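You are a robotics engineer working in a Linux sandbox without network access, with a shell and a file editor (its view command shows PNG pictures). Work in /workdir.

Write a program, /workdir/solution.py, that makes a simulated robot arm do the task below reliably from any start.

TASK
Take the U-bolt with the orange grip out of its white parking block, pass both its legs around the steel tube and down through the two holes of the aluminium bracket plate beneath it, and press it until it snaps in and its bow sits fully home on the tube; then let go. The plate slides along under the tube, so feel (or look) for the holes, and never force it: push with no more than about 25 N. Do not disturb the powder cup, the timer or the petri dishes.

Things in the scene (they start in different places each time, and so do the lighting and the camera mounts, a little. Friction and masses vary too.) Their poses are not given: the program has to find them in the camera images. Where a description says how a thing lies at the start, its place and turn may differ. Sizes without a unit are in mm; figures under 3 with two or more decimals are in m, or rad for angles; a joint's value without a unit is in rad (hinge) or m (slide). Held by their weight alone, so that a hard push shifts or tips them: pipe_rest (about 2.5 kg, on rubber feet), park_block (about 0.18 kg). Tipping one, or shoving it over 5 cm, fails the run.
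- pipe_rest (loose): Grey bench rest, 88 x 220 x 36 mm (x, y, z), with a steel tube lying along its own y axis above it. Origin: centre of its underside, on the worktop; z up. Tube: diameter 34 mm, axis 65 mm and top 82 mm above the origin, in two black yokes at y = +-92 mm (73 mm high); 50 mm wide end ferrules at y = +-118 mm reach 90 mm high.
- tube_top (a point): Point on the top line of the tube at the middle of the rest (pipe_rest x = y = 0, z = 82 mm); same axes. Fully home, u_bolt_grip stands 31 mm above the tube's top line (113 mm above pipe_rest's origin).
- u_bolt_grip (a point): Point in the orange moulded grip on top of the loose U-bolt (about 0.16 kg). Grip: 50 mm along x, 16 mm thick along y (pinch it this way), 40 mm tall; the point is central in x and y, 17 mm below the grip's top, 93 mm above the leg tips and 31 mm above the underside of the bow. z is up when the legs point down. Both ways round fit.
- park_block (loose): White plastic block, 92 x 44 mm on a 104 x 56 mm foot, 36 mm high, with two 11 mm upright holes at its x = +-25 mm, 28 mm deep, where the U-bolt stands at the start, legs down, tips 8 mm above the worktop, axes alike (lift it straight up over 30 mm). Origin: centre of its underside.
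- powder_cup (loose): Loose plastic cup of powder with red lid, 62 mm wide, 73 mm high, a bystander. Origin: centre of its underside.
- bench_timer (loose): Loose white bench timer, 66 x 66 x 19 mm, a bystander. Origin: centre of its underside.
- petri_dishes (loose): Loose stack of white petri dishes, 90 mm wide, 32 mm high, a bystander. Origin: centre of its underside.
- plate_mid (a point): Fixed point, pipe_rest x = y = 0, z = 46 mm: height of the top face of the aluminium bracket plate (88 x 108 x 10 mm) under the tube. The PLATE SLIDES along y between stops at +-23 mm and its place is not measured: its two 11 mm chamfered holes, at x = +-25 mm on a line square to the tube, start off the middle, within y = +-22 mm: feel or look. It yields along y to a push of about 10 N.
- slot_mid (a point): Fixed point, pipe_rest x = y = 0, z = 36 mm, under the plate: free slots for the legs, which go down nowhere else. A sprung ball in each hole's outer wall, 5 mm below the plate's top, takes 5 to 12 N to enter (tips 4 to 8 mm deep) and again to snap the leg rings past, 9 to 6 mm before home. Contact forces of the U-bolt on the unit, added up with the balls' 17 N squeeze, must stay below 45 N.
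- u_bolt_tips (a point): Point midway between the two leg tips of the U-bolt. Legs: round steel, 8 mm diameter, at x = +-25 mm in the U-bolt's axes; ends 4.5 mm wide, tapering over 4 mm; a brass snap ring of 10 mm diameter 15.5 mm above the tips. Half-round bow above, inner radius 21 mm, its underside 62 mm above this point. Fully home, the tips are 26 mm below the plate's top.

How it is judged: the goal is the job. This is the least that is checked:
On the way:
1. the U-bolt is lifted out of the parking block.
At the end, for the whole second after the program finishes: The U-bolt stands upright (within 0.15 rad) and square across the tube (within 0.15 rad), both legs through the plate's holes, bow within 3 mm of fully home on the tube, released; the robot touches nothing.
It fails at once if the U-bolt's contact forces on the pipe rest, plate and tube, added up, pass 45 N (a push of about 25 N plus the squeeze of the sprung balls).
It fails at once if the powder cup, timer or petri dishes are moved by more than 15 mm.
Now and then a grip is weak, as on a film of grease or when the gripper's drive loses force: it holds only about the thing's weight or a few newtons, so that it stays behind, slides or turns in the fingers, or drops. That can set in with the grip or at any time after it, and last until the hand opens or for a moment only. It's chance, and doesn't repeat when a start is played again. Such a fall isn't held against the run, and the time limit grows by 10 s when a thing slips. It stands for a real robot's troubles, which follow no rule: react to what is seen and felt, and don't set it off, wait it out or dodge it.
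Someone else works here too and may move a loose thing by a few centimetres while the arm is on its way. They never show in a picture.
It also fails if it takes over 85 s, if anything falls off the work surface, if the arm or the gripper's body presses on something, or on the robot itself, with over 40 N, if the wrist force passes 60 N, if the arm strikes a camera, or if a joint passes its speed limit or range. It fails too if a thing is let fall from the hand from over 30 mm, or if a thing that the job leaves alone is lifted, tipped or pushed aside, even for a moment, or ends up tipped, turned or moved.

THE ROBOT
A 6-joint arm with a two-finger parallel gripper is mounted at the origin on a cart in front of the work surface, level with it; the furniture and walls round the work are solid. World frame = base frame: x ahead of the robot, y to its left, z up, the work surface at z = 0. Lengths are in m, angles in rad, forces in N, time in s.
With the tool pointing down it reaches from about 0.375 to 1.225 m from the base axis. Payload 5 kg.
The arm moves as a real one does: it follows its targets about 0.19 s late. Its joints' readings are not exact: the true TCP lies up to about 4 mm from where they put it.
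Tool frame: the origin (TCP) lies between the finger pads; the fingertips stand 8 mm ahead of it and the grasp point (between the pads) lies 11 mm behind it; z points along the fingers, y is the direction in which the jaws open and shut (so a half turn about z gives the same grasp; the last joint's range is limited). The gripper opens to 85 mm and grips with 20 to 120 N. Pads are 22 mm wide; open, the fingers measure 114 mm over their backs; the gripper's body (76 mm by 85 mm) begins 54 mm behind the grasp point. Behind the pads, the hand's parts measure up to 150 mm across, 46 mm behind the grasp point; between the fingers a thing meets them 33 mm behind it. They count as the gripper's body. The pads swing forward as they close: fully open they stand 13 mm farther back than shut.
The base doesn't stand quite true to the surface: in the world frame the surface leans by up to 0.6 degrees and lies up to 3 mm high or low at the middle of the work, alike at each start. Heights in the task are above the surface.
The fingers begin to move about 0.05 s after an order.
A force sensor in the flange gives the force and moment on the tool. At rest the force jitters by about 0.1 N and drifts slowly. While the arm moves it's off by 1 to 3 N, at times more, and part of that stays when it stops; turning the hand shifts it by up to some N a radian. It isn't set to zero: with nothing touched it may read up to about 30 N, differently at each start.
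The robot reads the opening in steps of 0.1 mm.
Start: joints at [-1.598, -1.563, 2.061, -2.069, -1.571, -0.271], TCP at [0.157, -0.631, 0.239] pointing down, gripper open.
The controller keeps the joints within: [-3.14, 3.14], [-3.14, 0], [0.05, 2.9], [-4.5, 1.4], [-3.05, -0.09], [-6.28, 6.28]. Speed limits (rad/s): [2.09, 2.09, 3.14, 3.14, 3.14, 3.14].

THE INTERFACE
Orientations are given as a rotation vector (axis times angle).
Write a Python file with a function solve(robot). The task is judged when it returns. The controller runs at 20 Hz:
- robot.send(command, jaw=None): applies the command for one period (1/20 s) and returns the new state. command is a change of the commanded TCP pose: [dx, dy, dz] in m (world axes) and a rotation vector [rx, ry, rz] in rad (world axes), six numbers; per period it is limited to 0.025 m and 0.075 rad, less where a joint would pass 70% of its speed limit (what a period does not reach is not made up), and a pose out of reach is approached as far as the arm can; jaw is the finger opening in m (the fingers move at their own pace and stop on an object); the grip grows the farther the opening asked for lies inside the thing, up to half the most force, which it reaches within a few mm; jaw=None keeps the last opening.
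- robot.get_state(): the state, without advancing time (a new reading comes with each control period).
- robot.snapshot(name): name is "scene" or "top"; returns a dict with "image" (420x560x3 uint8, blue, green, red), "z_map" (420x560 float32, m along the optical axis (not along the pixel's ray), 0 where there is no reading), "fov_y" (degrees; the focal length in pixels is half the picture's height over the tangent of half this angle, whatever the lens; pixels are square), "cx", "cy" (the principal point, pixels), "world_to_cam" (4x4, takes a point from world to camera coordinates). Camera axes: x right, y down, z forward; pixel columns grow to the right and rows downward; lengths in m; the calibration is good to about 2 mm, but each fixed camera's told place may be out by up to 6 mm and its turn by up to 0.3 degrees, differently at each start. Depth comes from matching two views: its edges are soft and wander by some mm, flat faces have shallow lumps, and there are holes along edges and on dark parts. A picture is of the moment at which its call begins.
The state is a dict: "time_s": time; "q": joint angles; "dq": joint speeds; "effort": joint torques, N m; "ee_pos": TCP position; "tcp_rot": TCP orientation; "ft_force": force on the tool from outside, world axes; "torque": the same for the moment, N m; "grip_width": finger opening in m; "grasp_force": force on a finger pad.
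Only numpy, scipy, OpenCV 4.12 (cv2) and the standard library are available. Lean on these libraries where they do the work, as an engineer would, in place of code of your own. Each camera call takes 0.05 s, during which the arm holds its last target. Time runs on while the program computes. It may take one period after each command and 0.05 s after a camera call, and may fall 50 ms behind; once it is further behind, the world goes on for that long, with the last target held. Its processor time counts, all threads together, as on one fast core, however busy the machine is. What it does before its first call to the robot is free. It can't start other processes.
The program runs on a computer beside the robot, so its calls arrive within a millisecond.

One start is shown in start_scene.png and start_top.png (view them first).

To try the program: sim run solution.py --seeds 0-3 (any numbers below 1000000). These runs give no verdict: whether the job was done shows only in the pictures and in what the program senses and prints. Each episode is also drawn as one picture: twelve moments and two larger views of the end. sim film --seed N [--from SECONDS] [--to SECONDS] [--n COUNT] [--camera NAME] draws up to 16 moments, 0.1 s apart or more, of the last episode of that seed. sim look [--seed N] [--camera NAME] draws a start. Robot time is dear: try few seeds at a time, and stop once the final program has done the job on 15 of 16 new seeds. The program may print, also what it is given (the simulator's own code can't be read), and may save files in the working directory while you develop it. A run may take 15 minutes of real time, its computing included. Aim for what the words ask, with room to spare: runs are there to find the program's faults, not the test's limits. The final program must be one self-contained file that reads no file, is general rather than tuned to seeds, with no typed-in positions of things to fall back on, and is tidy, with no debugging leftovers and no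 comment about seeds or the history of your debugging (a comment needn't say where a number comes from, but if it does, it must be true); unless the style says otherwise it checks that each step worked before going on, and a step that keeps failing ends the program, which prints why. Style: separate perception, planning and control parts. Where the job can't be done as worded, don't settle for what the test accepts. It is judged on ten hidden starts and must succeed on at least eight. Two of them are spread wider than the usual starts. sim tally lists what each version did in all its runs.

View /workdir/start_scene.png

View /workdir/start_top.png

```bash
cd /workdir; ls -la; sim --help; sim run --help; sim look --help; sim film --help; nproc; python3 -c "import cv2,scipy,numpy;print(cv2.__version__,scipy.__version__,numpy.__version__)"; python3 -c "import matplotlib"
```

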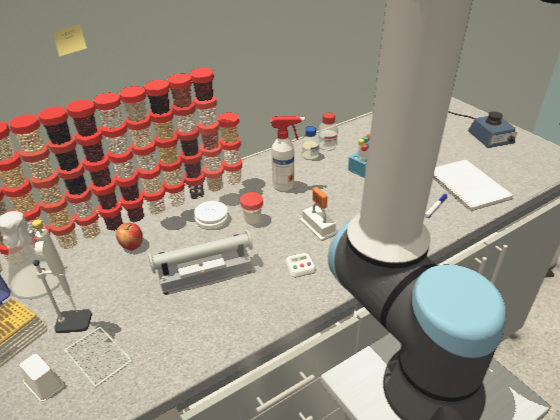

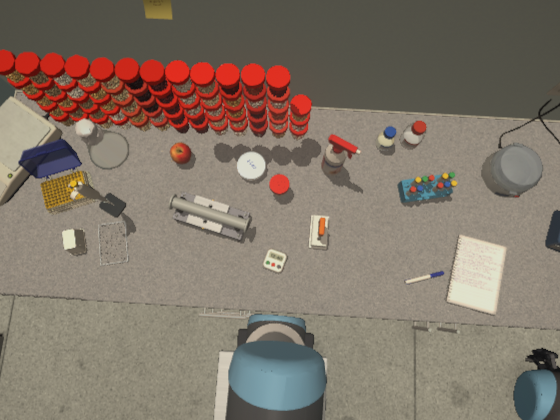

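```text
total 648
drwxr-xr-x  3 agent agent   4096 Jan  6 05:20 .
drwxr-xr-x 23 root  root    4096 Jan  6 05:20 ..
drwxr-xr-x  2 agent agent   4096 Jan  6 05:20 pics
-rw-r--r--  1 agent agent 336083 Jan  1  1970 start_scene.png
-rw-r--r--  1 agent agent 309422 Jan  1  1970 start_top.png
usage: sim [-h] {run,look,film,tally} ...

positional arguments:
  {run,look,film,tally}

options:
  -h, --help            show this help message and exit
usage: sim run [-h] [--seeds SEEDS] [--film] program

positional arguments:
  program

options:
  -h, --help     show this help message and exit
  --seeds SEEDS
  --film
usage: sim look [-h] [--seed SEED] [--camera CAMERA]

options:
  -h, --help       show this help message and exit
  --seed SEED
  --camera CAMERA
usage: sim film [-h] [--seed SEED] [--from START] [--to STOP] [--n N]
                [--camera CAMERA]

options:
  -h, --help       show this help message and exit
  --seed SEED
  --from START
  --to STOP
  --n N
  --camera CAMERA
4
4.12.0 1.16.1 2.3.5
Traceback (most recent call last):
  File "<string>", line 1, in <module>
    import matplotlib
ModuleNotFoundError: No module named 'matplotlib'
```

```bash
cd /workdir; mkdir -p data; cat > cap.py <<'E'
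import numpy as np, pickle, time, os
def solve(robot):
    s=robot.get_state()
    d={'state':s,'top':[],'scene':[]}
    for i in range(4):
        for n in('top','scene'):
            d[n].append(robot.snapshot(n))
    k=len(os.listdir('data'))
    pickle.dump(d,open('data/c%d_%d.pkl'%(k,int(time.time()*1000)%100000),'wb'))
    print(k,s)
    for n in('top','scene'):
        print({a:b for a,b in d[n][0].items() if a not in('image','z_map')})
E
time sim run cap.py --seeds 0-0; ls data pics; sim tally
```

```text
seed 0: ran (1.7 s)
  peaks (forces smoothed over 0.04 s; joint_speed as a share of its limit): {'wrist_N': 0.03, 'joint_speed': 0.0}
  printed:
    0 {'time_s': 0.0, 'q': array([-1.59801001, -1.56330538,  2.0612191 , -2.06879621, -1.57079995,
           -0.27102628]), 'dq': array([ 2.44785244e-04, -2.33645899e-04, -8.81759845e-04, -7.27983389e-04,
           -1.40833226e-03, -9.72739664e-06]), 'effort': array([ 1.67467353e-01, -4.23491115e+01, -4.13857690e+01, -4.12682174e+00,
            1.83749644e-03,  7.97393225e-03]), 'ee_pos': array([ 0.15689311, -0.63078855,  0.23933719]), 'tcp_rot': array([ 2.47503647e+00, -1.93477387e+00,  7.58421231e-05]), 'ft_force': array([  8.47843543,  16.28005462, -27.26810193]), 'torque': array([ 0.56100015, -0.0277985 ,  0.15879799]), 'grasp_force': 0.0, 'grip_width': 0.0854}
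    {'fov_y': 50.57358634580646, 'cx': 278.7587067285523, 'cy': 208.0959947238401, 'world_to_cam': array([[-4.69460692e-03, -9.99988544e-01,  9.34359590e-04,
             8.07921468e-03],
           [-9.80700804e-01,  4.42142127e-03, -1.95464533e-01,
             5.70490891e-01],
           [ 1.95458163e-01, -1.83395635e-03, -9.80710326e-01,
             1.28963473e+00],
           [ 0.00000000e+00,  0.00000000e+00,  0.00000000e+00,
             1.00000000e+00]])}
    {'fov_y': 45.21376955357065, 'cx': 275.93476024488587, 'cy': 218.59417568550225, 'world_to_cam': array([[-0.55673409, -0.83043008, -0.02080945,  0.27565122],
           [-0.51156008,  0.36248022, -0.7790471 ,  0.34514396],
           [ 0.65448716, -0.42307679, -0.62661997,  0.96112874],
           [ 0.        ,  0.        ,  0.        ,  1.        ]])}
1 run
data:
c0_2035.pkl

pics:
version 1, cap.py: 1 runs, on seeds 0; peak wrist force 0 N, highest fall 0 mm, largest shift of a thing to be left alone 0 mm
The program as it stands hasn't run.

real	0m7.236s
user	0m0.017s
sys	0m0.004s
```

```bash
cd /workdir; sim run cap.py --seeds 1-11 | grep -E "^seed"; ls data pics; sim look --seed 1; sim look --seed 1 --camera x; cat > v.py <<'E'
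import pickle,glob,cv2,numpy as np
fs=sorted(glob.glob('data/c*.pkl'))
print(fs)
ims=[pickle.load(open(f,'rb'))['top'][0]['image'] for f in fs]
cv2.imwrite('m.png',np.vstack([np.hstack(ims[i:i+3]) for i in range(0,12,3)]))
ims=[pickle.load(open(f,'rb'))['scene'][0]['image'] for f in fs]
cv2.imwrite('m2.png',np.vstack([np.hstack(ims[i:i+3]) for i in range(0,12,3)]))
E
python3 v.py
```

View /workdir/m.png

View /workdir/m2.png

```text
seed 1: ran (1.7 s)
seed 2: ran (1.7 s)
seed 3: ran (1.7 s)
seed 4: ran (1.7 s)
seed 5: ran (1.7 s)
seed 6: ran (1.7 s)
seed 7: ran (1.7 s)
seed 8: ran (1.7 s)
seed 9: ran (1.7 s)
seed 10: ran (1.7 s)
seed 11: ran (1.7 s)
data:
c0_2035.pkl
c10_43720.pkl
c11_44466.pkl
c1_26431.pkl
c2_26887.pkl
c3_26900.pkl
c4_28057.pkl
c5_35946.pkl
c6_36967.pkl
c7_37689.pkl
c8_38106.pkl
c9_43665.pkl

pics:
picture: /workdir/pics/look_1.png
['data/c0_2035.pkl', 'data/c10_43720.pkl', 'data/c11_44466.pkl', 'data/c1_26431.pkl', 'data/c2_26887.pkl', 'data/c3_26900.pkl', 'data/c4_28057.pkl', 'data/c5_35946.pkl', 'data/c6_36967.pkl', 'data/c7_37689.pkl', 'data/c8_38106.pkl', 'data/c9_43665.pkl']
refused: cameras: scene, top
```

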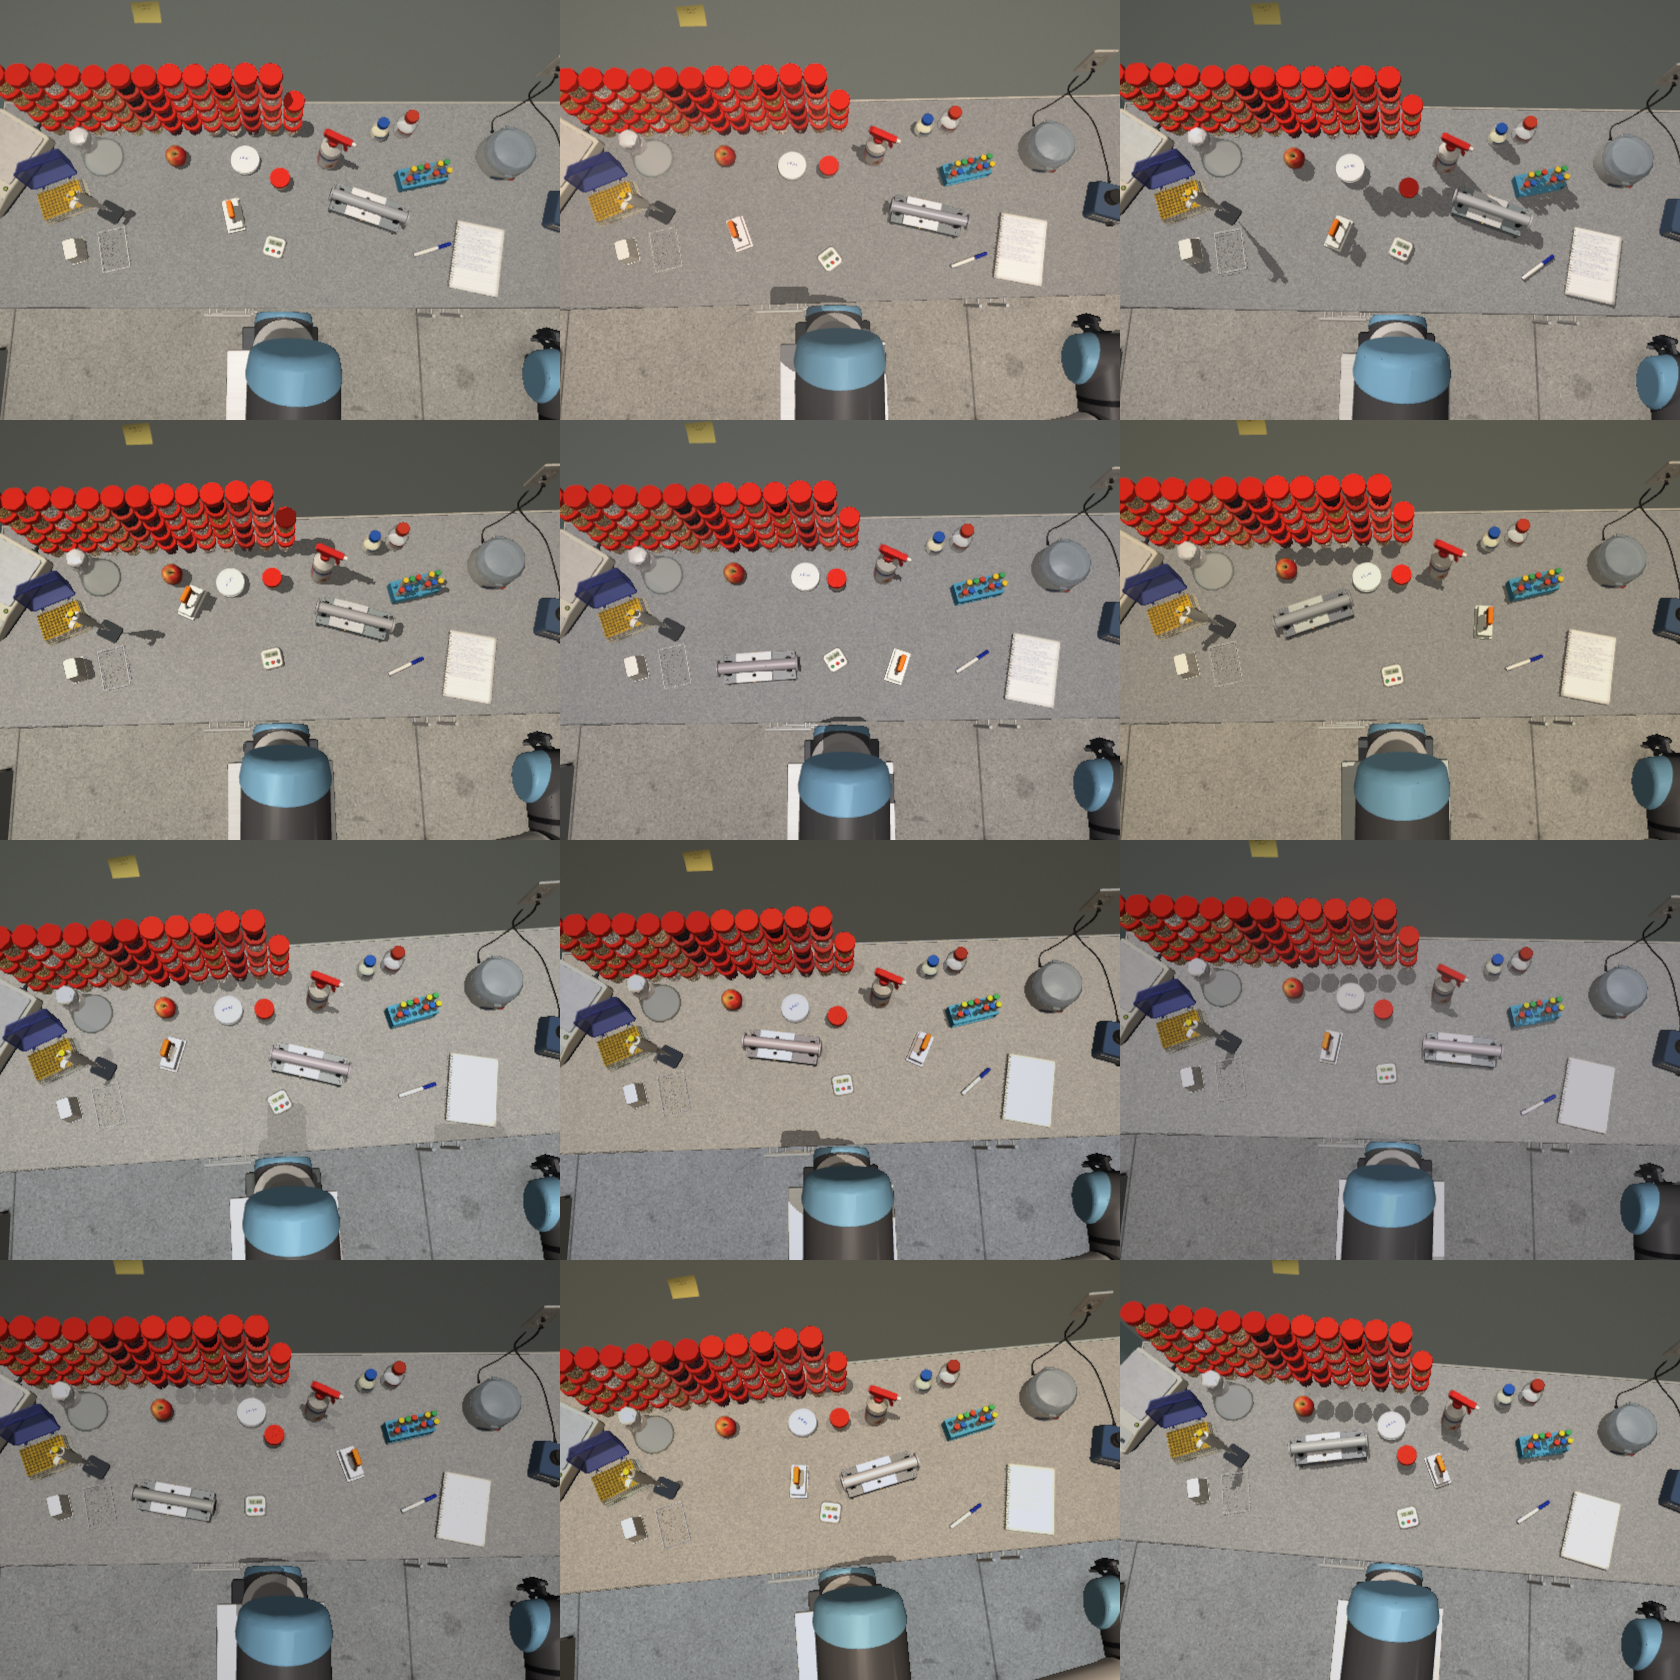

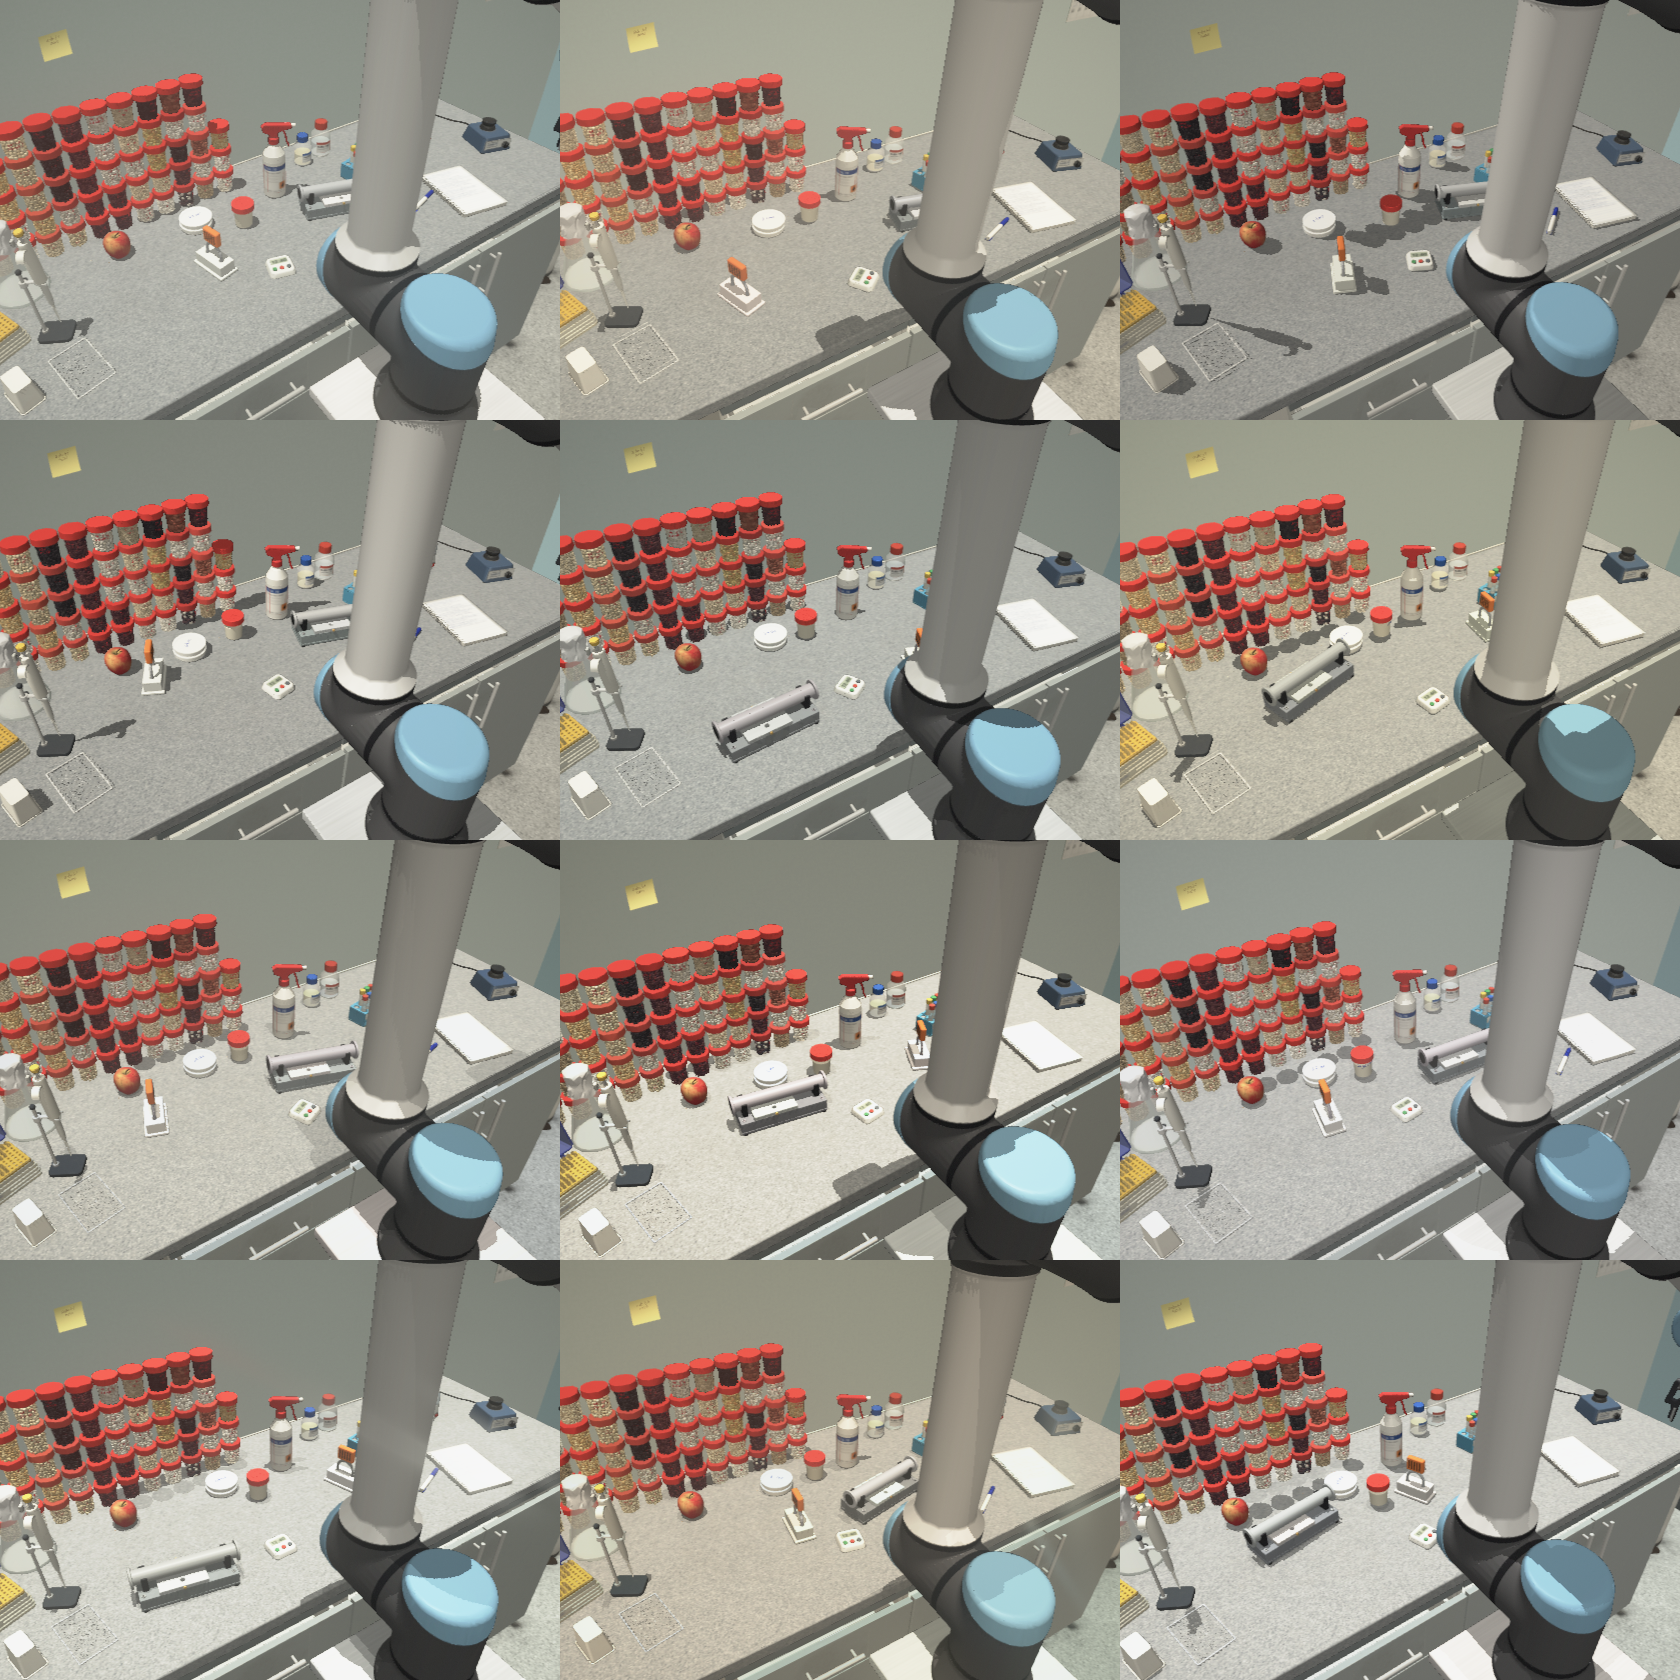

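```bash
cd /workdir; cat > common.py <<'E'
import pickle,glob,cv2,numpy as np
fs=sorted(glob.glob('data/c*.pkl'),key=lambda f:int(f.split('/c')[1].split('_')[0]))
D=[pickle.load(open(f,'rb')) for f in fs]
def cloud(s):
    z=s['z_map'];h,w=z.shape;f=h/2/np.tan(np.radians(s['fov_y'])/2)
    u,v=np.meshgrid(np.arange(w),np.arange(h))
    P=np.stack([(u-s['cx'])/f*z,(v-s['cy'])/f*z,z],-1)
    T=np.linalg.inv(s['world_to_cam'])
    return P@T[:3,:3].T+T[:3,3]
E
cat > v.py <<'E'
from common import *
for d in D[:4]:
    for n in('top','scene'):
        s=d[n][0];print(n,np.linalg.inv(s['world_to_cam'])[:3,3],s['fov_y'],s['cx'],s['cy'], np.std(d[n][0]['image'].astype(float)-d[n][1]['image']), np.median(np.abs(d[n][0]['z_map']-d[n][1]['z_map'])))
rows=[]
for k in (0,2):
    s=D[k]['top'][0];P=cloud(s)
    sl=(slice(140,290),slice(140,430))
    hm=cv2.applyColorMap(np.clip((P[...,2]+.01)/.14*255,0,255).astype(np.uint8),cv2.COLORMAP_TURBO);hm[s['z_map']==0]=0
    for a in (s['image'],hm):
        rows.append(cv2.resize(a[sl],None,fx=5,fy=5,interpolation=cv2.INTER_NEAREST))
cv2.imwrite('m.png',np.vstack(rows[:2]));cv2.imwrite('m2.png',np.vstack(rows[2:]))
E
python3 v.py
```

View /workdir/m.png

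View /workdir/m2.png

View /workdir/pics/look_1.png

```text
top [0.30744917 0.00792188 1.37626128] 50.57358634580646 278.7587067285523 208.0959947238401 0.5597262664224855 0.003251791
scene [-0.29902012  0.51043247  0.87688202] 45.21376955357065 275.93476024488587 218.59417568550225 0.7454546851000402 0.0027475357
top [ 0.29358393 -0.01029463  1.40069485] 50.57358634580646 278.7587067285523 208.0959947238401 0.5743130138478113 0.003353238
scene [-0.30365456  0.51013202  0.88549067] 45.21376955357065 275.93476024488587 218.59417568550225 0.7742871844317086 0.0027791262
top [ 0.30881611 -0.01072047  1.39555765] 50.57358634580646 278.7587067285523 208.0959947238401 0.5687109138337741 0.0033473969
scene [-0.29408651  0.52180792  0.88972139] 45.21376955357065 275.93476024488587 218.59417568550225 0.7778416297872681 0.0027518868
top [ 0.30720949 -0.00276847  1.37177776] 50.57358634580646 278.7587067285523 208.0959947238401 0.5721306132023761 0.0033099651
scene [-0.28283965  0.52881716  0.87949478] 45.21376955357065 275.93476024488587 218.59417568550225 0.7609022377844981 0.0026852489
```

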